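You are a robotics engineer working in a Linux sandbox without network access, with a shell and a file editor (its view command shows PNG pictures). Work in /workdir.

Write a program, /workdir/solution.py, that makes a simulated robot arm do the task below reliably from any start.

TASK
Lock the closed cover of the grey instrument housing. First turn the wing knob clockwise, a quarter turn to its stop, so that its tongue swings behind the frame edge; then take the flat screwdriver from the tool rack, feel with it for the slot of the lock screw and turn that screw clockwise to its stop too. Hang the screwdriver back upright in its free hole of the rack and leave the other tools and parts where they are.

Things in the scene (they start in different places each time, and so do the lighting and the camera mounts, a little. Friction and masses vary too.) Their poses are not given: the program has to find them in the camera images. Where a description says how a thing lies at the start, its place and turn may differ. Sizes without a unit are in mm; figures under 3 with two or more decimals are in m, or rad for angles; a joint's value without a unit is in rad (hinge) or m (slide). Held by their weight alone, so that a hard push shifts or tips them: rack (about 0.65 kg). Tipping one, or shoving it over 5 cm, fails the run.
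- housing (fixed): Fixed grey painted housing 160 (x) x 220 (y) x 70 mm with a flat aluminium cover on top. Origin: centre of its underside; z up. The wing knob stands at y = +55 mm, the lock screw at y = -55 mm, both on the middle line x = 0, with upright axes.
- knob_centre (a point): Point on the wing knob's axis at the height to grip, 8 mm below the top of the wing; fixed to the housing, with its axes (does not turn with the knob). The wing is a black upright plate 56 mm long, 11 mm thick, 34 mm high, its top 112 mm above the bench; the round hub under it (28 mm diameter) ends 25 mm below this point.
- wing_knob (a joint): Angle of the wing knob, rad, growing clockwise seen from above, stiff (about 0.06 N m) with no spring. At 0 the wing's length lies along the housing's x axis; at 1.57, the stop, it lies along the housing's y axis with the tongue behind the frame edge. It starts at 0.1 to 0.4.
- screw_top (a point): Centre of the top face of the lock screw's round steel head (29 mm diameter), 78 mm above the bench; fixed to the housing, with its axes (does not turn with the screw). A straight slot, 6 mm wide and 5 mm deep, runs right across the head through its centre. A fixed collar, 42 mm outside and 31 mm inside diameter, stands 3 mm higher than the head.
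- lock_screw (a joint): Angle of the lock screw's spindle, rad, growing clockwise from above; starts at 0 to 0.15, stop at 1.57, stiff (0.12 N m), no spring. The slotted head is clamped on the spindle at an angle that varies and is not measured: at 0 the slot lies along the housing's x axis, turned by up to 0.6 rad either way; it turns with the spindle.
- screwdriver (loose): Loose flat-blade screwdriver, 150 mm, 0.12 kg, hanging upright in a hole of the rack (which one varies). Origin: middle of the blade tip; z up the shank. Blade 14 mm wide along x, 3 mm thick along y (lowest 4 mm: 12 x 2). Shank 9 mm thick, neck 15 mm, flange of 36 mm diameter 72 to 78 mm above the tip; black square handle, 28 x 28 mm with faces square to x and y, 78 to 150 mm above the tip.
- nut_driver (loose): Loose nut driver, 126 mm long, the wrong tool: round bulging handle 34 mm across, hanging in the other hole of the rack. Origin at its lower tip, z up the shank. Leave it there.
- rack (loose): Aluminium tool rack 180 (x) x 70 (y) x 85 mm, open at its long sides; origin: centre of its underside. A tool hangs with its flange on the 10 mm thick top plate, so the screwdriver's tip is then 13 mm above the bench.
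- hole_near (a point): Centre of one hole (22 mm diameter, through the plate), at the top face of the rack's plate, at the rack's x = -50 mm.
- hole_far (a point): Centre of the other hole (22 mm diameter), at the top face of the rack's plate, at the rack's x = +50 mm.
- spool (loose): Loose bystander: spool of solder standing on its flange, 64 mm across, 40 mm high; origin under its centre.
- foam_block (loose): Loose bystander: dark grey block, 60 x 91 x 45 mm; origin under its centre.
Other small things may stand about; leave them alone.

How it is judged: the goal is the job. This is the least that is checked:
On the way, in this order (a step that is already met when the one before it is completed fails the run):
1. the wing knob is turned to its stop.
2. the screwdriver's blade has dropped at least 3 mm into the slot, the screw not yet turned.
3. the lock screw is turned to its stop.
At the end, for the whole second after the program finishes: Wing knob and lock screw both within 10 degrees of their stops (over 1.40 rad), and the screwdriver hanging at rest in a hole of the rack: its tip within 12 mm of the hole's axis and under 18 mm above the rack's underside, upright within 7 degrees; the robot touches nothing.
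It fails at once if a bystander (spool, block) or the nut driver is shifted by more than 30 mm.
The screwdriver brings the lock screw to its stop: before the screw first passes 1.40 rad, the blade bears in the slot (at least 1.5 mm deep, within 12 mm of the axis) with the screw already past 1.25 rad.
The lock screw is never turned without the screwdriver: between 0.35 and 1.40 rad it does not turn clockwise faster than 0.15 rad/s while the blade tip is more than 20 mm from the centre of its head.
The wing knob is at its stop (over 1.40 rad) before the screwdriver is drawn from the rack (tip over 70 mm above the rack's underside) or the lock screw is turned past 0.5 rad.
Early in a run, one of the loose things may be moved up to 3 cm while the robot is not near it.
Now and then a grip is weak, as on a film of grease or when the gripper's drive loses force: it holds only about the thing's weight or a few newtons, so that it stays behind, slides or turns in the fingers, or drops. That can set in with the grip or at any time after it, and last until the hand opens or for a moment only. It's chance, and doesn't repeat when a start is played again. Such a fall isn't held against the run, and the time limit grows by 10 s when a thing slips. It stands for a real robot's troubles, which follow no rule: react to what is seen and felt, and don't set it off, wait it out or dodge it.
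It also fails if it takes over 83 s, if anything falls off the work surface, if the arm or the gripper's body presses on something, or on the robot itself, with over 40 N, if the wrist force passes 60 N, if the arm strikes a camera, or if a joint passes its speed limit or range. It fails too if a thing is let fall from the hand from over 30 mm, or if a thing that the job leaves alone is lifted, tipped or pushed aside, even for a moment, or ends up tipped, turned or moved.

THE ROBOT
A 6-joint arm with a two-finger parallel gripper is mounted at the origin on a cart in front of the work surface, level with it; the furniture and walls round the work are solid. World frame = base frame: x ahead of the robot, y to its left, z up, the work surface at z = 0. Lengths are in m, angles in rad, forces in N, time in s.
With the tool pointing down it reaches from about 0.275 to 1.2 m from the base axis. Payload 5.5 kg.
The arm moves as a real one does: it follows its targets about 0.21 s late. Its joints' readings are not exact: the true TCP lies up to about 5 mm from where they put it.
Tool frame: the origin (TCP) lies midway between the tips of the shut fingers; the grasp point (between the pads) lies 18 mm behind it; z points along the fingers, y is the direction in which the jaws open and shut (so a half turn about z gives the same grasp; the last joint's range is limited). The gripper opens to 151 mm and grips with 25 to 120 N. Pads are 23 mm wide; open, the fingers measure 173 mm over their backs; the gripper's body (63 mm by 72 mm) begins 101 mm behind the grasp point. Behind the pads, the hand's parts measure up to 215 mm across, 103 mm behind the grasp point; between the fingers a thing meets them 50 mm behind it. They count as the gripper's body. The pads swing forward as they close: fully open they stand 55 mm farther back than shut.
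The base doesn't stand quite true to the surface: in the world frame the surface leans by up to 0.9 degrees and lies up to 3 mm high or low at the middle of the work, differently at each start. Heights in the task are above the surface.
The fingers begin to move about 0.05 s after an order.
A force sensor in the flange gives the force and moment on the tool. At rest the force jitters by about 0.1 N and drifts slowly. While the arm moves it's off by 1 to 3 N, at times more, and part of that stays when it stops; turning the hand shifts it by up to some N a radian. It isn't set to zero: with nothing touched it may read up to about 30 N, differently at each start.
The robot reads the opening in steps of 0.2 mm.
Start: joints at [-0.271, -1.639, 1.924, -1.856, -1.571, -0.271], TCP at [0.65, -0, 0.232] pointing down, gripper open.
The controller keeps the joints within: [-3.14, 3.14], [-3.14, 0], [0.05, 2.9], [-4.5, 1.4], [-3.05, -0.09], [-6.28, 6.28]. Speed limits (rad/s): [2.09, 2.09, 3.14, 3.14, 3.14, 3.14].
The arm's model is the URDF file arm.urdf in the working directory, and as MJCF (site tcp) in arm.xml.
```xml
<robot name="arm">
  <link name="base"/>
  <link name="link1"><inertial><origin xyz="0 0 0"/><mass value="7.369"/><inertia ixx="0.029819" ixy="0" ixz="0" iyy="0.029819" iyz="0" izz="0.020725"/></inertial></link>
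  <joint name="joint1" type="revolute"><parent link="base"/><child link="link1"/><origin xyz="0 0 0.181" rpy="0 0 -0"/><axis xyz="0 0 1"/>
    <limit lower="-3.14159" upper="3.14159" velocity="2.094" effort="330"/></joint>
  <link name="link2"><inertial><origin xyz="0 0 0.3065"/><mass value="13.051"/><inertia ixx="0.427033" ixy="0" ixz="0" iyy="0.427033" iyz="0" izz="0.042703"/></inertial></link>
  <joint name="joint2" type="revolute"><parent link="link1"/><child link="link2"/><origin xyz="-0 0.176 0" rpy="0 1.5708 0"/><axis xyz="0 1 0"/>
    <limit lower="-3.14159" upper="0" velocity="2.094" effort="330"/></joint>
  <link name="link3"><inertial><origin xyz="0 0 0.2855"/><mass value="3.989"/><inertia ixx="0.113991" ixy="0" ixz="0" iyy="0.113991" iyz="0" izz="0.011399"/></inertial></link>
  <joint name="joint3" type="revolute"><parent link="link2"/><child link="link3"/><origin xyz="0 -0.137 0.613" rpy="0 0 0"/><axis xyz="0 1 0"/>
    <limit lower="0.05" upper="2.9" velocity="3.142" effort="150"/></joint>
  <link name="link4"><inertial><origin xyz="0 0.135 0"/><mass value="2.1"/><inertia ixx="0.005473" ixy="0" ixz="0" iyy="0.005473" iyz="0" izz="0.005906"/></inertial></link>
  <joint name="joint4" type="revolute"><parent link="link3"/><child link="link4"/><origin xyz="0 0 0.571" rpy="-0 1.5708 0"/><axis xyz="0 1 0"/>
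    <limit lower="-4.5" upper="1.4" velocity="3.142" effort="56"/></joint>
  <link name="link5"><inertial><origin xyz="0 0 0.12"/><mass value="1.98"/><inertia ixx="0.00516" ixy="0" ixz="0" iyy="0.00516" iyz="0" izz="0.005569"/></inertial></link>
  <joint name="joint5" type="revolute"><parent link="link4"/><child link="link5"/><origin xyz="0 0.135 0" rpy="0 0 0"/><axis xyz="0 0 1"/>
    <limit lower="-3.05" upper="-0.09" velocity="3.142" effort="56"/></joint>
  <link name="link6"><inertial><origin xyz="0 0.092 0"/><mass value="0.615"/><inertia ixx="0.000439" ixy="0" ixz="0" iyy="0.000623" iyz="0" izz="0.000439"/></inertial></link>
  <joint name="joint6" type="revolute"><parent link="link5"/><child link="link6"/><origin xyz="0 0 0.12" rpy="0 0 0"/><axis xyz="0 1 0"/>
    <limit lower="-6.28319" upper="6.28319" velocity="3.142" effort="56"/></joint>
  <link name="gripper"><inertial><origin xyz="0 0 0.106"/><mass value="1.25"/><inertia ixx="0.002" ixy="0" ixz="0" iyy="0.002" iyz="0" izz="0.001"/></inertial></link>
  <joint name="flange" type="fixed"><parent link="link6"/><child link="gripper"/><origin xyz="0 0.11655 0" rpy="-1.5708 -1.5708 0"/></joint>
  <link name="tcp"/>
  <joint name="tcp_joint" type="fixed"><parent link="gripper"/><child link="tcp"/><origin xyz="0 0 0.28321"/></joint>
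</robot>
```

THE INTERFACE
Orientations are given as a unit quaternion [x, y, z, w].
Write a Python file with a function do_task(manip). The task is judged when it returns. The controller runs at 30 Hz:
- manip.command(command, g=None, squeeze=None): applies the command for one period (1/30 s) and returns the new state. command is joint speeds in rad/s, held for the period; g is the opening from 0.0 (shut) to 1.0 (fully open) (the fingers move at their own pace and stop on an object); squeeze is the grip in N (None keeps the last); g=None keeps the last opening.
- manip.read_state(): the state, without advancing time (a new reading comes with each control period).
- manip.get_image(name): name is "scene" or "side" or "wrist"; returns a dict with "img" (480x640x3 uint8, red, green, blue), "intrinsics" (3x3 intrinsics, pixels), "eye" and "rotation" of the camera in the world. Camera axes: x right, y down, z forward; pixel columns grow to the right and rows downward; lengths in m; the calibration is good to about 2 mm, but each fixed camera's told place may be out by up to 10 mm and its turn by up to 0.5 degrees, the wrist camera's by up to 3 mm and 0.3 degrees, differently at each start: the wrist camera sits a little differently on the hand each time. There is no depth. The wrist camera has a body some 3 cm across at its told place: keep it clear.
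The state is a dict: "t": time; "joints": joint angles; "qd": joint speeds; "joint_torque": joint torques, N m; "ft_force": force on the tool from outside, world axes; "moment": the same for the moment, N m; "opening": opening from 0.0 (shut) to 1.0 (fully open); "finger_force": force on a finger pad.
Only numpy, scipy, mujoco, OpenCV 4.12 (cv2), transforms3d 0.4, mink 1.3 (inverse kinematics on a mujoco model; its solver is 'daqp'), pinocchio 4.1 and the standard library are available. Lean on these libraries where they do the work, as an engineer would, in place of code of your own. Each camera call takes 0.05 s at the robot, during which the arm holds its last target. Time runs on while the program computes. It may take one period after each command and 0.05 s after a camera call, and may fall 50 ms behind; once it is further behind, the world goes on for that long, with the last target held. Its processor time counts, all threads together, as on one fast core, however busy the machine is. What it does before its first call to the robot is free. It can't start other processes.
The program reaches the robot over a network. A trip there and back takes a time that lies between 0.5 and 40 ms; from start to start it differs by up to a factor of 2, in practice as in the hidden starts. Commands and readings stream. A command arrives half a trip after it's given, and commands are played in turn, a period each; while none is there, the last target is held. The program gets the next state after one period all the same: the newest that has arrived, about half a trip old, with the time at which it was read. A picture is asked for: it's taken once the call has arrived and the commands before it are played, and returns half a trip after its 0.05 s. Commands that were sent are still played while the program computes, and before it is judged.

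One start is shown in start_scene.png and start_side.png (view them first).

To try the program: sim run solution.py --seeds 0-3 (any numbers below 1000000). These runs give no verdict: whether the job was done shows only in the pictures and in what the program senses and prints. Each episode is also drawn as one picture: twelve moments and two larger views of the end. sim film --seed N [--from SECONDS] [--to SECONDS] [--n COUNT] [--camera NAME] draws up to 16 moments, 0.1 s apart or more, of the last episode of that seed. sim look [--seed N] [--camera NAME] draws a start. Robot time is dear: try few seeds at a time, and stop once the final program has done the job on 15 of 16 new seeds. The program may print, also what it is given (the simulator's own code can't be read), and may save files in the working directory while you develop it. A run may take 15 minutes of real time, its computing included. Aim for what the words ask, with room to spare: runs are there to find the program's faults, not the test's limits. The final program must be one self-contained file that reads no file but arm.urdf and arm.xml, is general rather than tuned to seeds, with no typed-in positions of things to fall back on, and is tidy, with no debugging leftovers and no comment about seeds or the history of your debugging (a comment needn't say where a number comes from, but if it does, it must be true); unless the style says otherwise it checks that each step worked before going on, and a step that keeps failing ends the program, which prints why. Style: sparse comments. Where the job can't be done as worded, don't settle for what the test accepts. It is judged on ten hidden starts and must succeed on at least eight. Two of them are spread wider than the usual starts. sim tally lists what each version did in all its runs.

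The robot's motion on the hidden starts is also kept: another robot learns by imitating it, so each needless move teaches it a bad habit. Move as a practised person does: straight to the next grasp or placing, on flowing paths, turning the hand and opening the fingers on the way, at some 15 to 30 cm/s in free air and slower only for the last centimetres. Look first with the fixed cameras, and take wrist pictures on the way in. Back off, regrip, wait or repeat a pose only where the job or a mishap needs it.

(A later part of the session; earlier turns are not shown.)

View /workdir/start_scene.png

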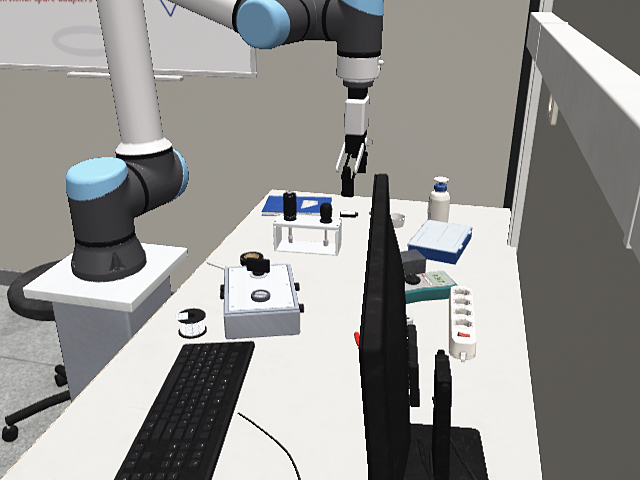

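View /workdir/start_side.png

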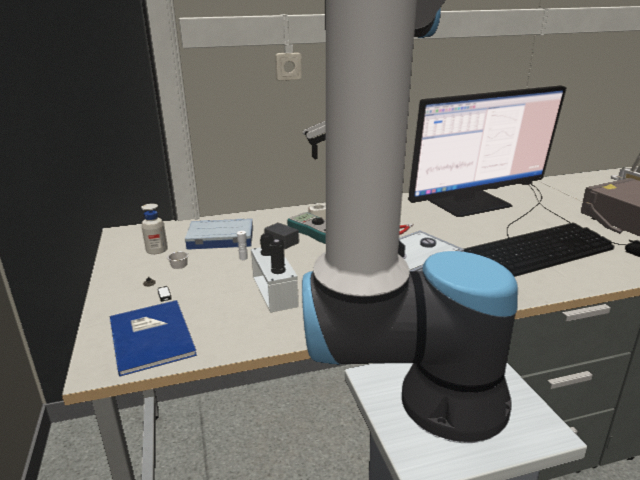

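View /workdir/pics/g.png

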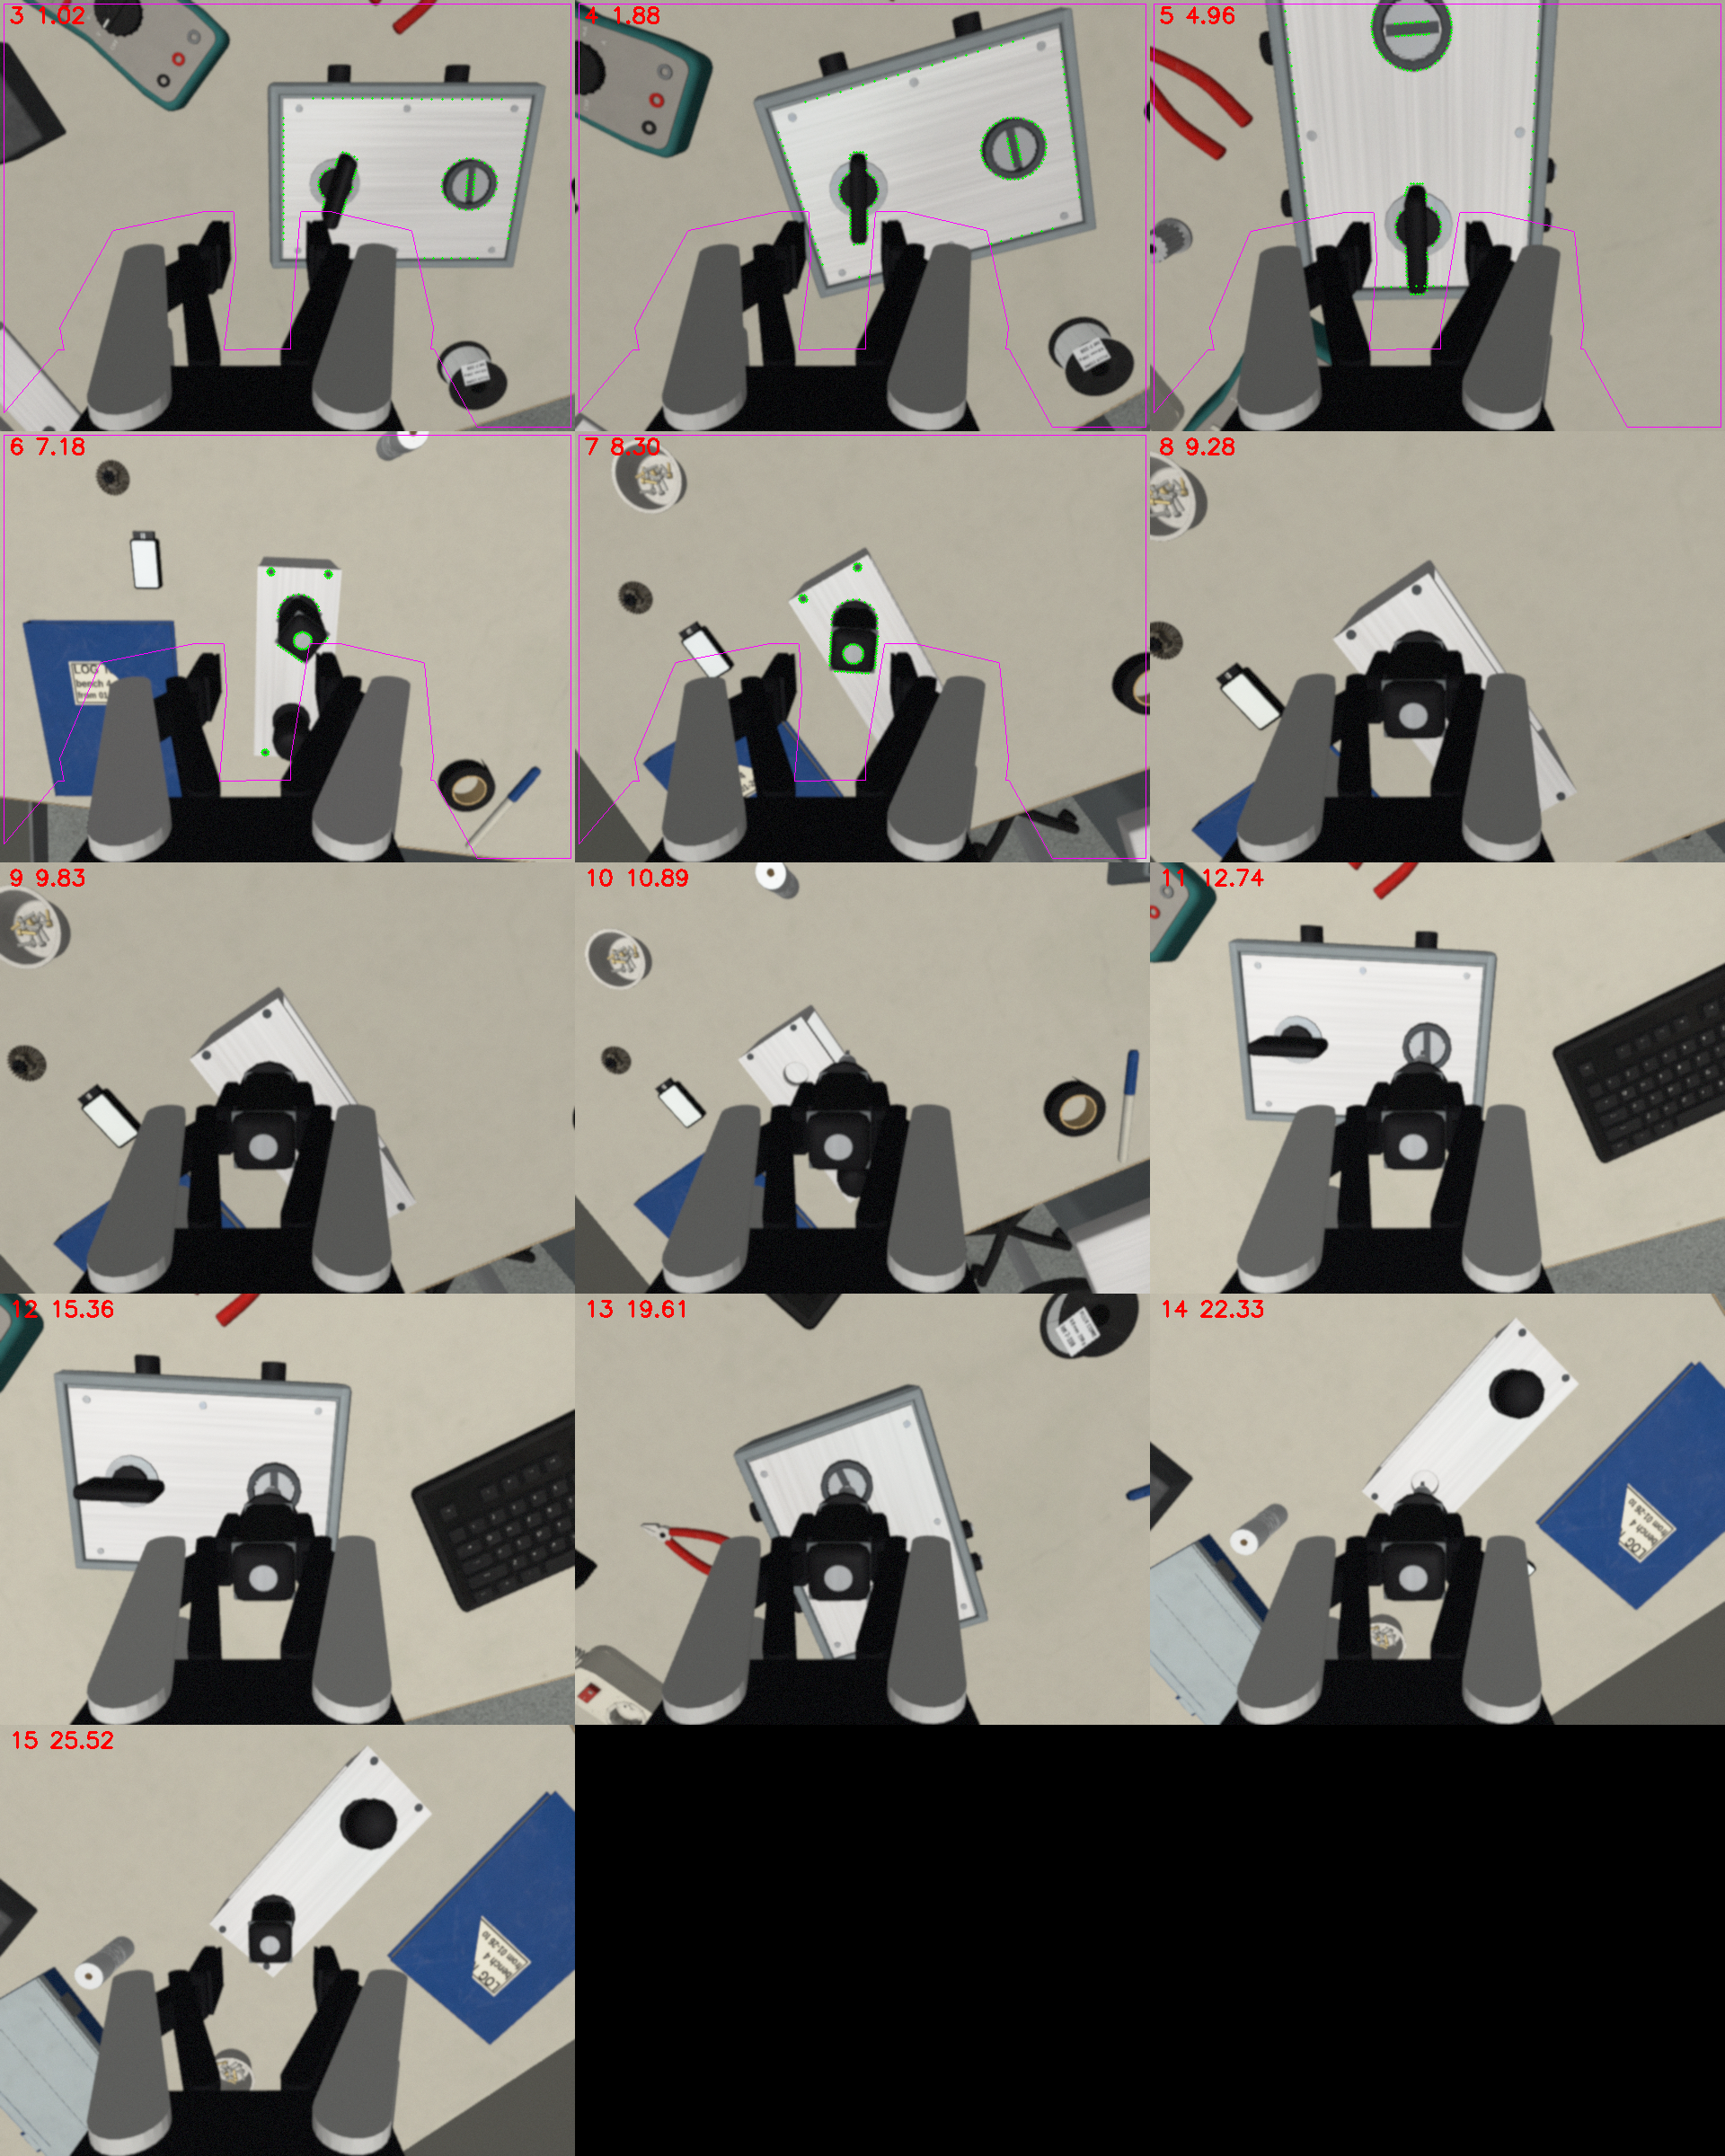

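```bash
cd /workdir; S="python dev/show.py 88104 log"; $S 2.2 5.1 2; echo; $S 8.8 9.7 3; echo; $S 14.7 15.4; $S 15.4 19.5 3; echo; $S 23.9 24.7
python - <<'E'
import cv2,numpy as np,pickle
d=pickle.load(open('data/r_88104.pkl','rb'))
L=[cv2.resize(np.uint8(255*(d['shots'][k][2]['img'][170:360,240:360]/255)**.7),None,fx=4,fy=4,interpolation=cv2.INTER_CUBIC) for k in (10,11,13,14)]
cv2.imwrite('pics/h.png',np.hstack(L)[...,::-1])
E
```

View /workdir/pics/h.png

```text
2.23 cmd 602.9 -76.7 98.7 -0.652 | at 602.7 -76.0 115.5 -0.653 | F 5.9 1.7 -7.1 M -0.03 -0.16 -0.029 | w 26.4 f 0
2.29 cmd 603.0 -76.7 95.5 -0.651 | at 602.8 -76.4 109.8 -0.652 | F 6.8 2.8 -7.2 M 0.00 -0.16 -0.024 | w 26.0 f 0
2.36 cmd 603.0 -76.6 94.0 -0.651 | at 602.8 -76.5 104.7 -0.652 | F 6.7 2.0 -8.7 M -0.02 -0.17 -0.022 | w 26.0 f 0
2.42 cmd 603.0 -76.6 93.8 -0.651 | at 602.8 -76.5 100.7 -0.652 | F 6.8 2.0 -8.2 M 0.00 -0.17 -0.025 | w 26.0 f 0
2.49 cmd 603.0 -76.6 93.8 -0.651 | at 602.8 -76.6 97.8 -0.651 | F 6.8 1.4 -8.7 M -0.01 -0.17 -0.031 | w 24.6 f 0
2.56 cmd 603.0 -76.6 93.8 -0.651 | at 602.8 -76.6 96.1 -0.651 | F 7.3 1.8 -7.2 M -0.01 -0.18 -0.034 | w 14.4 f 0
2.62 cmd 603.0 -76.6 93.8 -0.651 | at 603.4 -76.5 95.7 -0.651 | F -5.5 9.6 23.7 M 3.19 4.95 -0.028 | w 8.7 f 42
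2.69 cmd 603.0 -76.6 93.8 -0.651 | at 603.4 -76.5 95.7 -0.651 | F -9.2 11.2 28.9 M 3.77 6.50 -0.029 | w 8.7 f 42
2.76 cmd 603.0 -76.6 93.8 -0.655 | at 603.5 -76.6 95.6 -0.651 | F -11.7 12.0 32.7 M 4.08 7.49 -0.021 | w 8.7 f 43
2.83 cmd 602.9 -76.6 93.8 -0.678 | at 603.5 -76.6 95.6 -0.652 | F -13.1 12.2 35.1 M 4.25 8.02 0.038 | w 8.7 f 43
2.89 cmd 602.8 -76.6 93.8 -0.718 | at 603.5 -76.6 95.6 -0.657 | F -13.6 11.9 36.3 M 4.34 8.23 0.111 | w 8.7 f 43
2.96 cmd 602.7 -76.6 93.8 -0.775 | at 603.5 -76.6 95.6 -0.673 | F -13.2 12.8 36.9 M 4.38 8.14 0.104 | w 8.7 f 43
3.02 cmd 602.6 -76.5 93.8 -0.851 | at 603.5 -76.5 95.6 -0.701 | F -12.5 11.9 36.3 M 4.41 7.86 0.106 | w 8.7 f 43
3.09 cmd 602.5 -76.5 93.8 -0.938 | at 603.5 -76.5 95.6 -0.744 | F -11.0 13.4 35.1 M 4.44 7.43 0.115 | w 8.7 f 43
3.16 cmd 602.5 -76.5 93.8 -1.024 | at 603.5 -76.5 95.6 -0.802 | F -10.2 11.5 33.2 M 4.45 6.90 0.110 | w 8.7 f 43
3.23 cmd 602.4 -76.5 93.8 -1.111 | at 603.5 -76.4 95.6 -0.871 | F -8.3 10.4 33.9 M 4.47 6.37 0.116 | w 8.7 f 43
3.29 cmd 602.4 -76.4 93.8 -1.198 | at 603.5 -76.4 95.6 -0.947 | F -6.9 11.0 31.7 M 4.50 5.92 0.108 | w 8.7 f 42
3.36 cmd 602.5 -76.4 93.8 -1.284 | at 603.5 -76.4 95.6 -1.027 | F -6.2 9.1 30.7 M 4.50 5.53 0.100 | w 8.7 f 42
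3.42 cmd 602.5 -76.3 93.8 -1.371 | at 603.6 -76.3 95.6 -1.111 | F -5.1 9.6 30.6 M 4.54 5.18 0.100 | w 8.7 f 42
3.49 cmd 602.6 -76.3 93.8 -1.458 | at 603.6 -76.2 95.6 -1.195 | F -4.1 10.5 29.5 M 4.62 4.92 0.110 | w 8.7 f 42
3.56 cmd 602.7 -76.3 93.8 -1.544 | at 603.7 -76.2 95.6 -1.281 | F -2.7 7.5 29.0 M 4.65 4.71 0.100 | w 8.7 f 42
3.62 cmd 602.8 -76.2 93.8 -1.631 | at 603.7 -76.1 95.6 -1.367 | F -3.2 7.1 27.9 M 4.60 4.63 0.094 | w 8.7 f 42
3.69 cmd 602.9 -76.2 93.8 -1.712 | at 603.8 -76.1 95.6 -1.454 | F -3.1 6.8 29.2 M 4.56 4.62 0.107 | w 8.7 f 42
3.76 cmd 603.0 -76.1 93.8 -1.774 | at 603.9 -76.1 95.6 -1.539 | F -2.6 6.2 29.8 M 4.44 4.67 0.096 | w 8.7 f 42
3.83 cmd 603.1 -76.1 93.8 -1.820 | at 604.0 -76.1 95.6 -1.619 | F -2.6 5.0 29.7 M 4.32 4.78 0.095 | w 8.7 f 42
3.89 cmd 603.2 -76.1 93.8 -1.855 | at 604.1 -76.1 95.6 -1.689 | F -3.6 4.6 29.3 M 4.21 4.97 0.096 | w 8.7 f 42
3.96 cmd 603.3 -76.1 93.8 -1.881 | at 604.1 -76.1 95.6 -1.748 | F -5.3 4.1 30.3 M 4.10 5.23 0.084 | w 8.7 f 42
4.03 cmd 603.4 -76.0 93.8 -1.901 | at 604.2 -76.0 95.6 -1.796 | F -5.8 4.4 31.0 M 4.04 5.46 0.094 | w 8.7 f 42
4.09 cmd 603.4 -76.0 93.8 -1.918 | at 604.3 -76.0 95.6 -1.834 | F -6.3 3.1 31.3 M 3.97 5.72 0.099 | w 8.7 f 42
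4.16 cmd 603.5 -76.0 93.8 -1.934 | at 604.3 -76.1 95.6 -1.864 | F -6.7 1.6 31.7 M 3.92 5.94 0.095 | w 8.7 f 42
4.22 cmd 603.5 -76.0 93.8 -1.951 | at 604.3 -76.1 95.6 -1.889 | F -6.7 1.8 32.3 M 3.88 6.10 0.092 | w 8.7 f 42
4.29 cmd 603.5 -76.0 93.8 -1.968 | at 604.4 -76.1 95.6 -1.910 | F -7.8 2.0 32.0 M 3.85 6.23 0.090 | w 8.7 f 42
4.36 cmd 603.5 -76.0 93.8 -1.984 | at 604.4 -76.1 95.6 -1.930 | F -8.4 1.5 31.1 M 3.83 6.31 0.088 | w 8.7 f 42
4.42 cmd 603.5 -76.0 93.8 -2.001 | at 604.4 -76.1 95.6 -1.948 | F -8.7 1.7 31.8 M 3.83 6.30 0.096 | w 8.7 f 42
4.49 cmd 603.5 -76.0 93.8 -2.018 | at 604.4 -76.1 95.6 -1.965 | F -8.1 1.7 32.3 M 3.82 6.23 0.200 | w 8.7 f 42
4.56 cmd 603.5 -76.0 93.8 -1.974 | at 604.5 -76.0 95.6 -1.982 | F -7.0 1.6 31.0 M 3.80 5.86 0.737 | w 8.7 f 43
4.62 cmd 603.5 -76.0 93.8 -1.974 | at 604.1 -76.1 95.0 -1.991 | F 7.5 -9.5 -7.8 M -0.36 -0.22 -0.022 | w 15.2 f 0
4.69 cmd 603.5 -76.0 93.8 -1.974 | at 603.6 -76.0 94.1 -1.987 | F 7.0 -8.7 -7.4 M -0.25 -0.15 -0.017 | w 25.8 f 0
4.76 cmd 603.5 -76.0 95.2 -1.974 | at 603.5 -76.0 93.9 -1.983 | F 7.5 -8.6 -7.7 M -0.26 -0.18 -0.013 | w 36.4 f 0
4.83 cmd 603.5 -76.1 99.4 -1.974 | at 603.4 -76.0 94.0 -1.979 | F 7.4 -8.4 -8.1 M -0.26 -0.18 -0.020 | w 47.2 f 0
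4.89 cmd 603.4 -76.1 107.4 -1.974 | at 603.3 -76.0 95.2 -1.977 | F 7.8 -8.3 -8.4 M -0.25 -0.18 -0.020 | w 51.8 f 0
4.96 cmd 603.4 -76.2 119.0 -1.974 | at 603.2 -76.0 98.2 -1.976 | F 7.4 -8.3 -9.0 M -0.25 -0.18 -0.023 | w 52.0 f 0
5.08 cmd 603.3 -76.2 133.4 -1.974 | at 603.5 -76.2 108.8 -1.975 | F 7.9 -8.6 -8.5 M -0.27 -0.22 -0.017 | w 52.0 f 0

8.82 cmd 535.2 345.9 113.5 -0.485 | at 535.3 345.9 130.5 -0.484 | F 5.5 3.7 -8.8 M 0.06 -0.14 -0.019 | w 42.1 f 0
8.92 cmd 535.2 345.9 112.7 -0.485 | at 535.1 345.9 121.6 -0.484 | F 5.6 2.6 -7.3 M 0.04 -0.15 -0.022 | w 42.1 f 0
9.02 cmd 535.2 345.9 112.7 -0.485 | at 535.1 345.9 116.6 -0.485 | F 5.2 2.3 -7.5 M 0.02 -0.11 -0.016 | w 42.1 f 0
9.12 cmd 535.2 345.9 112.7 -0.485 | at 535.1 345.9 114.3 -0.485 | F 5.3 2.0 -7.6 M 0.01 -0.14 -0.024 | w 35.6 f 0
9.22 cmd 535.2 345.9 112.7 -0.485 | at 535.8 346.1 114.1 -0.485 | F 3.7 0.6 3.7 M -0.35 0.69 -0.020 | w 26.2 f 71
9.37 cmd 535.4 346.5 21.7 -0.485 | at 536.4 346.7 23.0 -0.485 | F 2.0 0.5 10.4 M -0.67 1.54 -0.015 | w 26.2 f 72
9.47 cmd 535.4 346.4 24.1 -0.485 | at 536.5 346.8 23.0 -0.485 | F 2.5 0.7 8.3 M -0.52 1.22 -0.019 | w 26.2 f 72
9.57 cmd 535.4 346.4 32.5 -0.485 | at 535.8 346.6 23.4 -0.485 | F 5.8 2.3 -8.7 M 0.02 -0.10 -0.021 | w 26.2 f 70
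9.67 cmd 535.3 346.3 47.9 -0.485 | at 535.0 346.3 27.0 -0.485 | F 5.5 1.4 -8.6 M -0.00 -0.13 -0.030 | w 26.2 f 70

14.72 cmd 561.8 -178.0 79.5 -0.340 | at 561.7 -178.0 80.6 -0.340 | F 4.6 3.2 -8.3 M 0.03 -0.11 -0.021 | w 26.2 f 70
14.76 cmd 561.8 -178.0 79.3 -0.340 | at 561.7 -178.0 80.4 -0.340 | F 4.9 3.3 -8.6 M 0.02 -0.12 -0.023 | w 26.2 f 70
14.79 cmd 561.8 -178.0 79.1 -0.340 | at 561.7 -178.0 80.2 -0.340 | F 4.9 3.3 -8.4 M 0.03 -0.12 -0.019 | w 26.2 f 70
14.82 cmd 561.8 -178.0 78.9 -0.340 | at 561.7 -178.0 80.0 -0.340 | F 4.8 3.5 -8.2 M 0.04 -0.12 -0.025 | w 26.2 f 70
14.86 cmd 561.8 -178.0 78.7 -0.340 | at 561.7 -178.0 79.8 -0.340 | F 4.7 3.1 -8.4 M 0.03 -0.12 -0.023 | w 26.2 f 70
14.89 cmd 561.8 -178.0 78.5 -0.340 | at 561.7 -178.0 79.6 -0.340 | F 5.0 3.2 -7.9 M 0.03 -0.12 -0.024 | w 26.2 f 70
14.93 cmd 561.8 -178.0 78.3 -0.340 | at 561.7 -178.0 79.4 -0.340 | F 5.3 3.0 -8.6 M 0.02 -0.13 -0.023 | w 26.2 f 70
14.96 cmd 561.8 -178.0 78.1 -0.340 | at 561.7 -178.0 79.2 -0.340 | F 4.9 3.6 -8.1 M 0.04 -0.11 -0.027 | w 26.2 f 70
14.99 cmd 561.8 -178.0 77.9 -0.340 | at 561.7 -178.0 79.0 -0.340 | F 5.1 3.5 -8.2 M 0.03 -0.11 -0.025 | w 26.2 f 70
15.03 cmd 561.8 -178.0 77.7 -0.340 | at 561.7 -178.0 78.9 -0.340 | F 4.6 3.6 -4.8 M 0.18 -0.04 -0.017 | w 26.2 f 70
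15.06 cmd 561.8 -178.0 77.5 -0.340 | at 561.9 -178.1 78.8 -0.340 | F 4.4 4.4 -3.1 M 0.37 0.10 -0.022 | w 26.2 f 71
15.09 cmd 561.8 -178.0 78.8 -0.340 | at 562.0 -178.1 78.7 -0.340 | F 3.8 4.4 -1.0 M 0.52 0.25 -0.015 | w 26.2 f 71
15.12 cmd 561.8 -178.0 78.8 -0.340 | at 562.1 -178.2 78.7 -0.340 | F 3.5 4.5 -0.1 M 0.61 0.36 -0.009 | w 26.2 f 71
15.16 cmd 561.8 -178.0 78.8 -0.340 | at 562.1 -178.2 78.7 -0.340 | F 3.5 4.5 -1.1 M 0.62 0.39 -0.014 | w 26.2 f 71
15.19 cmd 561.8 -178.0 78.8 -0.340 | at 562.1 -178.2 78.8 -0.340 | F 3.8 4.6 -1.8 M 0.56 0.36 -0.018 | w 26.2 f 71
15.22 cmd 561.8 -178.0 78.8 -0.340 | at 562.0 -178.2 78.8 -0.340 | F 3.7 4.0 -2.5 M 0.35 0.27 -0.021 | w 26.2 f 71
15.26 cmd 561.8 -178.0 78.8 -0.340 | at 562.0 -178.1 78.8 -0.340 | F 3.8 3.7 -3.6 M 0.33 0.22 -0.014 | w 26.2 f 71
15.29 cmd 561.8 -178.0 78.8 -0.340 | at 562.0 -178.1 78.8 -0.340 | F 4.0 4.0 -4.1 M 0.27 0.18 -0.019 | w 26.2 f 71
15.32 cmd 561.8 -178.0 78.8 -0.340 | at 561.9 -178.1 78.9 -0.340 | F 4.2 3.6 -4.5 M 0.23 0.14 -0.025 | w 26.2 f 70
15.36 cmd 561.8 -178.0 78.8 -0.340 | at 561.9 -178.1 78.9 -0.340 | F 4.3 3.3 -4.9 M 0.20 0.12 -0.016 | w 26.2 f 70
15.44 cmd 561.8 -178.0 78.8 -0.345 | at 561.9 -178.1 78.9 -0.340 | F 4.1 3.4 -5.3 M 0.15 0.07 -0.021 | w 26.2 f 70
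15.54 cmd 561.8 -178.0 78.8 -0.385 | at 561.9 -178.1 78.9 -0.343 | F 4.3 3.0 -5.6 M 0.10 0.04 -0.012 | w 26.2 f 70
15.64 cmd 561.8 -178.0 78.8 -0.465 | at 561.9 -178.1 78.9 -0.363 | F 6.4 3.1 -6.3 M 0.06 -0.11 -0.023 | w 26.2 f 70
15.74 cmd 561.8 -178.0 78.8 -0.584 | at 561.9 -178.1 78.9 -0.410 | F 6.6 3.3 -5.5 M 0.04 -0.13 -0.017 | w 26.2 f 70
15.84 cmd 561.8 -178.0 78.7 -0.714 | at 561.8 -178.2 78.9 -0.491 | F 5.1 2.1 -5.9 M -0.55 0.23 0.001 | w 26.2 f 70
15.94 cmd 561.8 -178.0 78.7 -0.844 | at 561.8 -178.4 78.9 -0.598 | F 5.6 0.5 -6.2 M -1.21 0.59 0.002 | w 26.2 f 70
16.04 cmd 561.7 -178.1 78.7 -0.974 | at 561.7 -178.5 78.9 -0.717 | F 6.4 -2.3 -5.3 M -1.29 0.69 0.121 | w 26.2 f 70
16.14 cmd 561.7 -178.2 78.7 -1.104 | at 561.7 -178.5 78.9 -0.843 | F 6.9 -1.5 -5.7 M -1.05 0.59 0.127 | w 26.2 f 70
16.24 cmd 561.7 -178.2 78.7 -1.234 | at 561.7 -178.5 78.9 -0.971 | F 7.5 -2.4 -5.0 M -0.83 0.47 0.129 | w 26.2 f 70
16.34 cmd 561.7 -178.3 78.7 -1.364 | at 561.7 -178.5 78.9 -1.100 | F 8.1 -3.5 -4.7 M -0.66 0.32 0.135 | w 26.2 f 70
16.44 cmd 561.7 -178.3 78.7 -1.494 | at 561.8 -178.5 78.9 -1.230 | F 7.7 -3.9 -5.3 M -0.47 0.12 0.132 | w 26.2 f 70
16.54 cmd 561.7 -178.3 78.6 -1.624 | at 561.8 -178.5 78.9 -1.360 | F 8.6 -3.3 -5.2 M -0.36 -0.06 0.142 | w 26.2 f 70
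16.64 cmd 561.7 -178.3 78.6 -1.747 | at 561.8 -178.5 78.9 -1.490 | F 8.6 -4.0 -5.0 M -0.27 -0.13 0.138 | w 26.2 f 70
16.74 cmd 561.7 -178.3 78.6 -1.832 | at 561.9 -178.4 78.9 -1.616 | F 9.0 -5.0 -5.1 M -0.21 -0.28 0.133 | w 26.2 f 70
16.84 cmd 561.7 -178.3 78.6 -1.887 | at 561.9 -178.4 78.9 -1.724 | F 10.1 -6.3 -4.9 M -0.22 -0.43 0.116 | w 26.2 f 70
16.94 cmd 561.7 -178.3 78.6 -1.923 | at 561.9 -178.4 78.9 -1.807 | F 9.0 -8.0 -6.2 M -0.25 -0.50 0.105 | w 26.2 f 70
17.04 cmd 561.7 -178.3 78.6 -1.949 | at 561.9 -178.4 78.9 -1.867 | F 8.7 -7.9 -4.0 M -0.24 -0.57 0.110 | w 26.2 f 70
17.14 cmd 561.7 -178.3 78.6 -1.974 | at 562.0 -178.4 78.9 -1.909 | F 9.0 -7.1 -4.7 M -0.25 -0.59 0.109 | w 26.2 f 70
17.24 cmd 561.7 -178.3 78.6 -1.999 | at 562.0 -178.4 78.9 -1.942 | F 8.6 -8.6 -5.3 M -0.27 -0.59 0.096 | w 26.2 f 70
17.34 cmd 561.7 -178.3 78.6 -2.024 | at 562.0 -178.4 78.9 -1.971 | F 8.7 -9.0 -5.9 M -0.29 -0.63 0.103 | w 26.2 f 70
17.44 cmd 561.7 -178.3 78.6 -2.049 | at 562.0 -178.4 78.9 -1.997 | F 8.1 -9.7 -5.9 M -0.30 -0.61 0.096 | w 26.2 f 70
17.54 cmd 561.7 -178.3 78.5 -2.074 | at 562.0 -178.5 78.9 -2.023 | F 8.1 -9.1 -6.0 M -0.28 -0.59 0.100 | w 26.2 f 70
17.64 cmd 561.7 -178.3 78.5 -2.099 | at 562.0 -178.5 78.9 -2.048 | F 8.1 -8.9 -6.3 M -0.25 -0.56 0.106 | w 26.2 f 70
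17.74 cmd 561.7 -178.3 78.5 -2.124 | at 562.1 -178.5 78.8 -2.073 | F 6.7 -8.6 -4.8 M -0.21 -0.53 0.102 | w 26.2 f 70
17.84 cmd 561.7 -178.3 78.5 -2.149 | at 562.1 -178.5 78.8 -2.098 | F 7.6 -8.0 -4.5 M -0.19 -0.53 0.113 | w 26.2 f 70
17.94 cmd 561.7 -178.3 78.5 -2.174 | at 562.1 -178.5 78.8 -2.123 | F 8.0 -8.8 -4.1 M -0.20 -0.56 0.114 | w 26.2 f 70
18.04 cmd 561.7 -178.3 78.5 -2.199 | at 562.1 -178.5 78.8 -2.148 | F 8.4 -9.2 -3.8 M -0.21 -0.59 0.119 | w 26.2 f 70
18.14 cmd 561.7 -178.3 78.5 -2.224 | at 562.1 -178.5 78.8 -2.173 | F 7.4 -9.5 -4.1 M -0.21 -0.58 0.122 | w 26.2 f 70
18.24 cmd 561.8 -178.3 78.5 -2.249 | at 562.1 -178.5 78.8 -2.198 | F 6.4 -10.5 -5.2 M -0.24 -0.56 0.111 | w 26.2 f 70
18.34 cmd 561.8 -178.3 78.5 -2.274 | at 562.1 -178.5 78.8 -2.223 | F 7.4 -10.9 -4.7 M -0.28 -0.60 0.103 | w 26.2 f 70
18.44 cmd 561.8 -178.3 78.5 -2.299 | at 562.1 -178.5 78.8 -2.248 | F 6.9 -10.2 -3.9 M -0.27 -0.61 0.107 | w 26.2 f 70
18.54 cmd 561.8 -178.3 78.5 -2.324 | at 562.2 -178.5 78.8 -2.273 | F 7.1 -10.0 -3.4 M -0.26 -0.63 0.125 | w 26.2 f 70
18.64 cmd 561.8 -178.3 78.5 -2.349 | at 562.2 -178.5 78.8 -2.298 | F 6.2 -9.8 -4.4 M -0.24 -0.60 0.177 | w 26.2 f 71
18.74 cmd 561.8 -178.3 78.5 -2.374 | at 562.2 -178.5 78.8 -2.323 | F 6.0 -10.7 -4.5 M -0.33 -0.58 0.198 | w 26.2 f 71
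18.84 cmd 561.8 -178.3 78.5 -2.399 | at 562.2 -178.5 78.8 -2.348 | F 6.0 -10.3 -5.2 M -0.38 -0.59 0.255 | w 26.2 f 71
18.94 cmd 561.8 -178.3 78.5 -2.424 | at 562.2 -178.5 78.8 -2.373 | F 7.2 -11.7 -4.8 M -0.56 -0.62 0.281 | w 26.2 f 71
19.04 cmd 561.8 -178.3 78.5 -2.389 | at 562.2 -178.6 78.8 -2.398 | F 6.4 -12.2 -4.9 M -0.65 -0.60 0.329 | w 26.2 f 71
19.14 cmd 561.8 -178.3 78.5 -2.350 | at 562.2 -178.6 78.8 -2.403 | F 6.2 -12.1 -4.8 M -0.65 -0.55 0.283 | w 26.2 f 71
19.24 cmd 561.8 -178.3 78.5 -2.297 | at 562.2 -178.6 78.8 -2.380 | F 5.4 -10.8 -4.3 M -0.60 -0.50 0.194 | w 26.2 f 71
19.34 cmd 561.8 -178.3 81.8 -2.290 | at 562.2 -178.5 78.9 -2.342 | F 6.2 -11.6 -8.0 M -0.65 -0.72 0.153 | w 26.2 f 70
19.44 cmd 561.8 -178.4 92.1 -2.290 | at 561.8 -178.3 79.9 -2.315 | F 8.5 -11.3 -11.3 M -0.94 -1.61 0.016 | w 26.0 f 71

23.92 cmd 534.6 347.4 23.7 -2.290 | at 534.5 347.4 24.8 -2.290 | F 5.9 -10.9 -8.6 M -0.31 -0.16 -0.008 | w 26.0 f 71
23.95 cmd 534.6 347.4 23.5 -2.290 | at 534.5 347.4 24.6 -2.290 | F 6.3 -10.5 -8.7 M -0.30 -0.16 -0.002 | w 26.0 f 71
23.98 cmd 534.6 347.4 23.3 -2.290 | at 534.5 347.4 24.4 -2.290 | F 5.8 -10.6 -8.6 M -0.30 -0.16 -0.008 | w 26.0 f 71
24.02 cmd 534.6 347.4 23.1 -2.290 | at 534.5 347.4 24.2 -2.290 | F 5.7 -10.3 -9.1 M -0.30 -0.16 -0.008 | w 26.0 f 71
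24.05 cmd 534.6 347.4 22.9 -2.290 | at 534.5 347.4 24.0 -2.290 | F 6.2 -10.4 -9.3 M -0.30 -0.18 -0.005 | w 26.0 f 71
24.08 cmd 534.6 347.4 22.7 -2.290 | at 534.5 347.4 23.8 -2.290 | F 6.3 -10.8 -9.1 M -0.31 -0.17 -0.005 | w 26.0 f 71
24.12 cmd 534.6 347.4 22.5 -2.290 | at 534.5 347.4 23.6 -2.290 | F 6.3 -10.3 -8.6 M -0.31 -0.18 -0.003 | w 26.0 f 71
24.15 cmd 534.6 347.4 22.3 -2.290 | at 534.5 347.4 23.4 -2.290 | F 6.4 -10.5 -8.4 M -0.31 -0.18 -0.003 | w 26.0 f 71
24.18 cmd 534.6 347.4 22.1 -2.290 | at 534.6 347.4 23.2 -2.290 | F 4.9 -11.5 -3.2 M -0.55 0.31 0.003 | w 26.2 f 72
24.22 cmd 534.6 347.4 21.9 -2.290 | at 534.7 347.4 23.2 -2.290 | F 5.3 -11.2 -1.5 M -0.53 0.39 0.017 | w 26.2 f 72
24.25 cmd 534.6 347.4 23.2 -2.290 | at 534.9 347.5 23.2 -2.290 | F 5.0 -11.4 0.6 M -0.59 0.55 0.010 | w 26.2 f 73
24.28 cmd 534.6 347.4 23.2 -2.290 | at 535.0 347.5 23.1 -2.290 | F 6.9 -10.2 -7.9 M -0.28 -0.16 -0.002 | w 27.6 f 18
24.32 cmd 534.6 347.4 23.2 -2.290 | at 534.8 347.5 22.9 -2.290 | F 6.0 -10.8 -7.6 M -0.33 -0.15 -0.015 | w 32.5 f 0
24.35 cmd 534.6 347.4 23.2 -2.290 | at 534.7 347.4 22.8 -2.290 | F 6.5 -11.0 -7.5 M -0.33 -0.16 0.001 | w 37.8 f 0
24.38 cmd 534.6 347.4 23.2 -2.290 | at 534.6 347.4 22.8 -2.290 | F 6.2 -11.3 -7.4 M -0.33 -0.18 -0.004 | w 43.1 f 0
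24.42 cmd 534.6 347.4 23.2 -2.290 | at 534.6 347.4 22.9 -2.290 | F 6.3 -11.1 -7.0 M -0.33 -0.17 -0.003 | w 48.4 f 0
24.45 cmd 534.6 347.4 23.2 -2.290 | at 534.6 347.4 23.0 -2.290 | F 6.3 -11.3 -7.4 M -0.33 -0.18 -0.007 | w 49.8 f 0
24.48 cmd 534.6 347.4 23.2 -2.290 | at 534.6 347.4 23.0 -2.290 | F 6.3 -10.9 -7.8 M -0.33 -0.17 -0.005 | w 50.0 f 0
24.52 cmd 534.6 347.4 23.2 -2.290 | at 534.6 347.4 23.1 -2.290 | F 6.0 -11.0 -7.1 M -0.32 -0.17 -0.006 | w 50.0 f 0
24.55 cmd 534.6 347.4 23.3 -2.290 | at 534.6 347.4 23.1 -2.290 | F 6.4 -10.9 -7.5 M -0.32 -0.17 -0.011 | w 50.0 f 0
24.58 cmd 534.6 347.4 23.7 -2.290 | at 534.6 347.4 23.1 -2.290 | F 6.4 -10.8 -7.2 M -0.32 -0.17 -0.008 | w 50.0 f 0
24.62 cmd 534.6 347.4 24.6 -2.290 | at 534.6 347.4 23.2 -2.290 | F 6.2 -10.4 -7.3 M -0.31 -0.17 -0.009 | w 50.0 f 0
24.65 cmd 534.6 347.4 26.4 -2.290 | at 534.6 347.4 23.2 -2.290 | F 5.6 -10.7 -7.1 M -0.31 -0.16 -0.006 | w 50.0 f 0
24.68 cmd 534.6 347.4 29.0 -2.290 | at 534.6 347.4 23.4 -2.290 | F 5.7 -10.2 -7.4 M -0.31 -0.15 -0.008 | w 50.0 f 0
```

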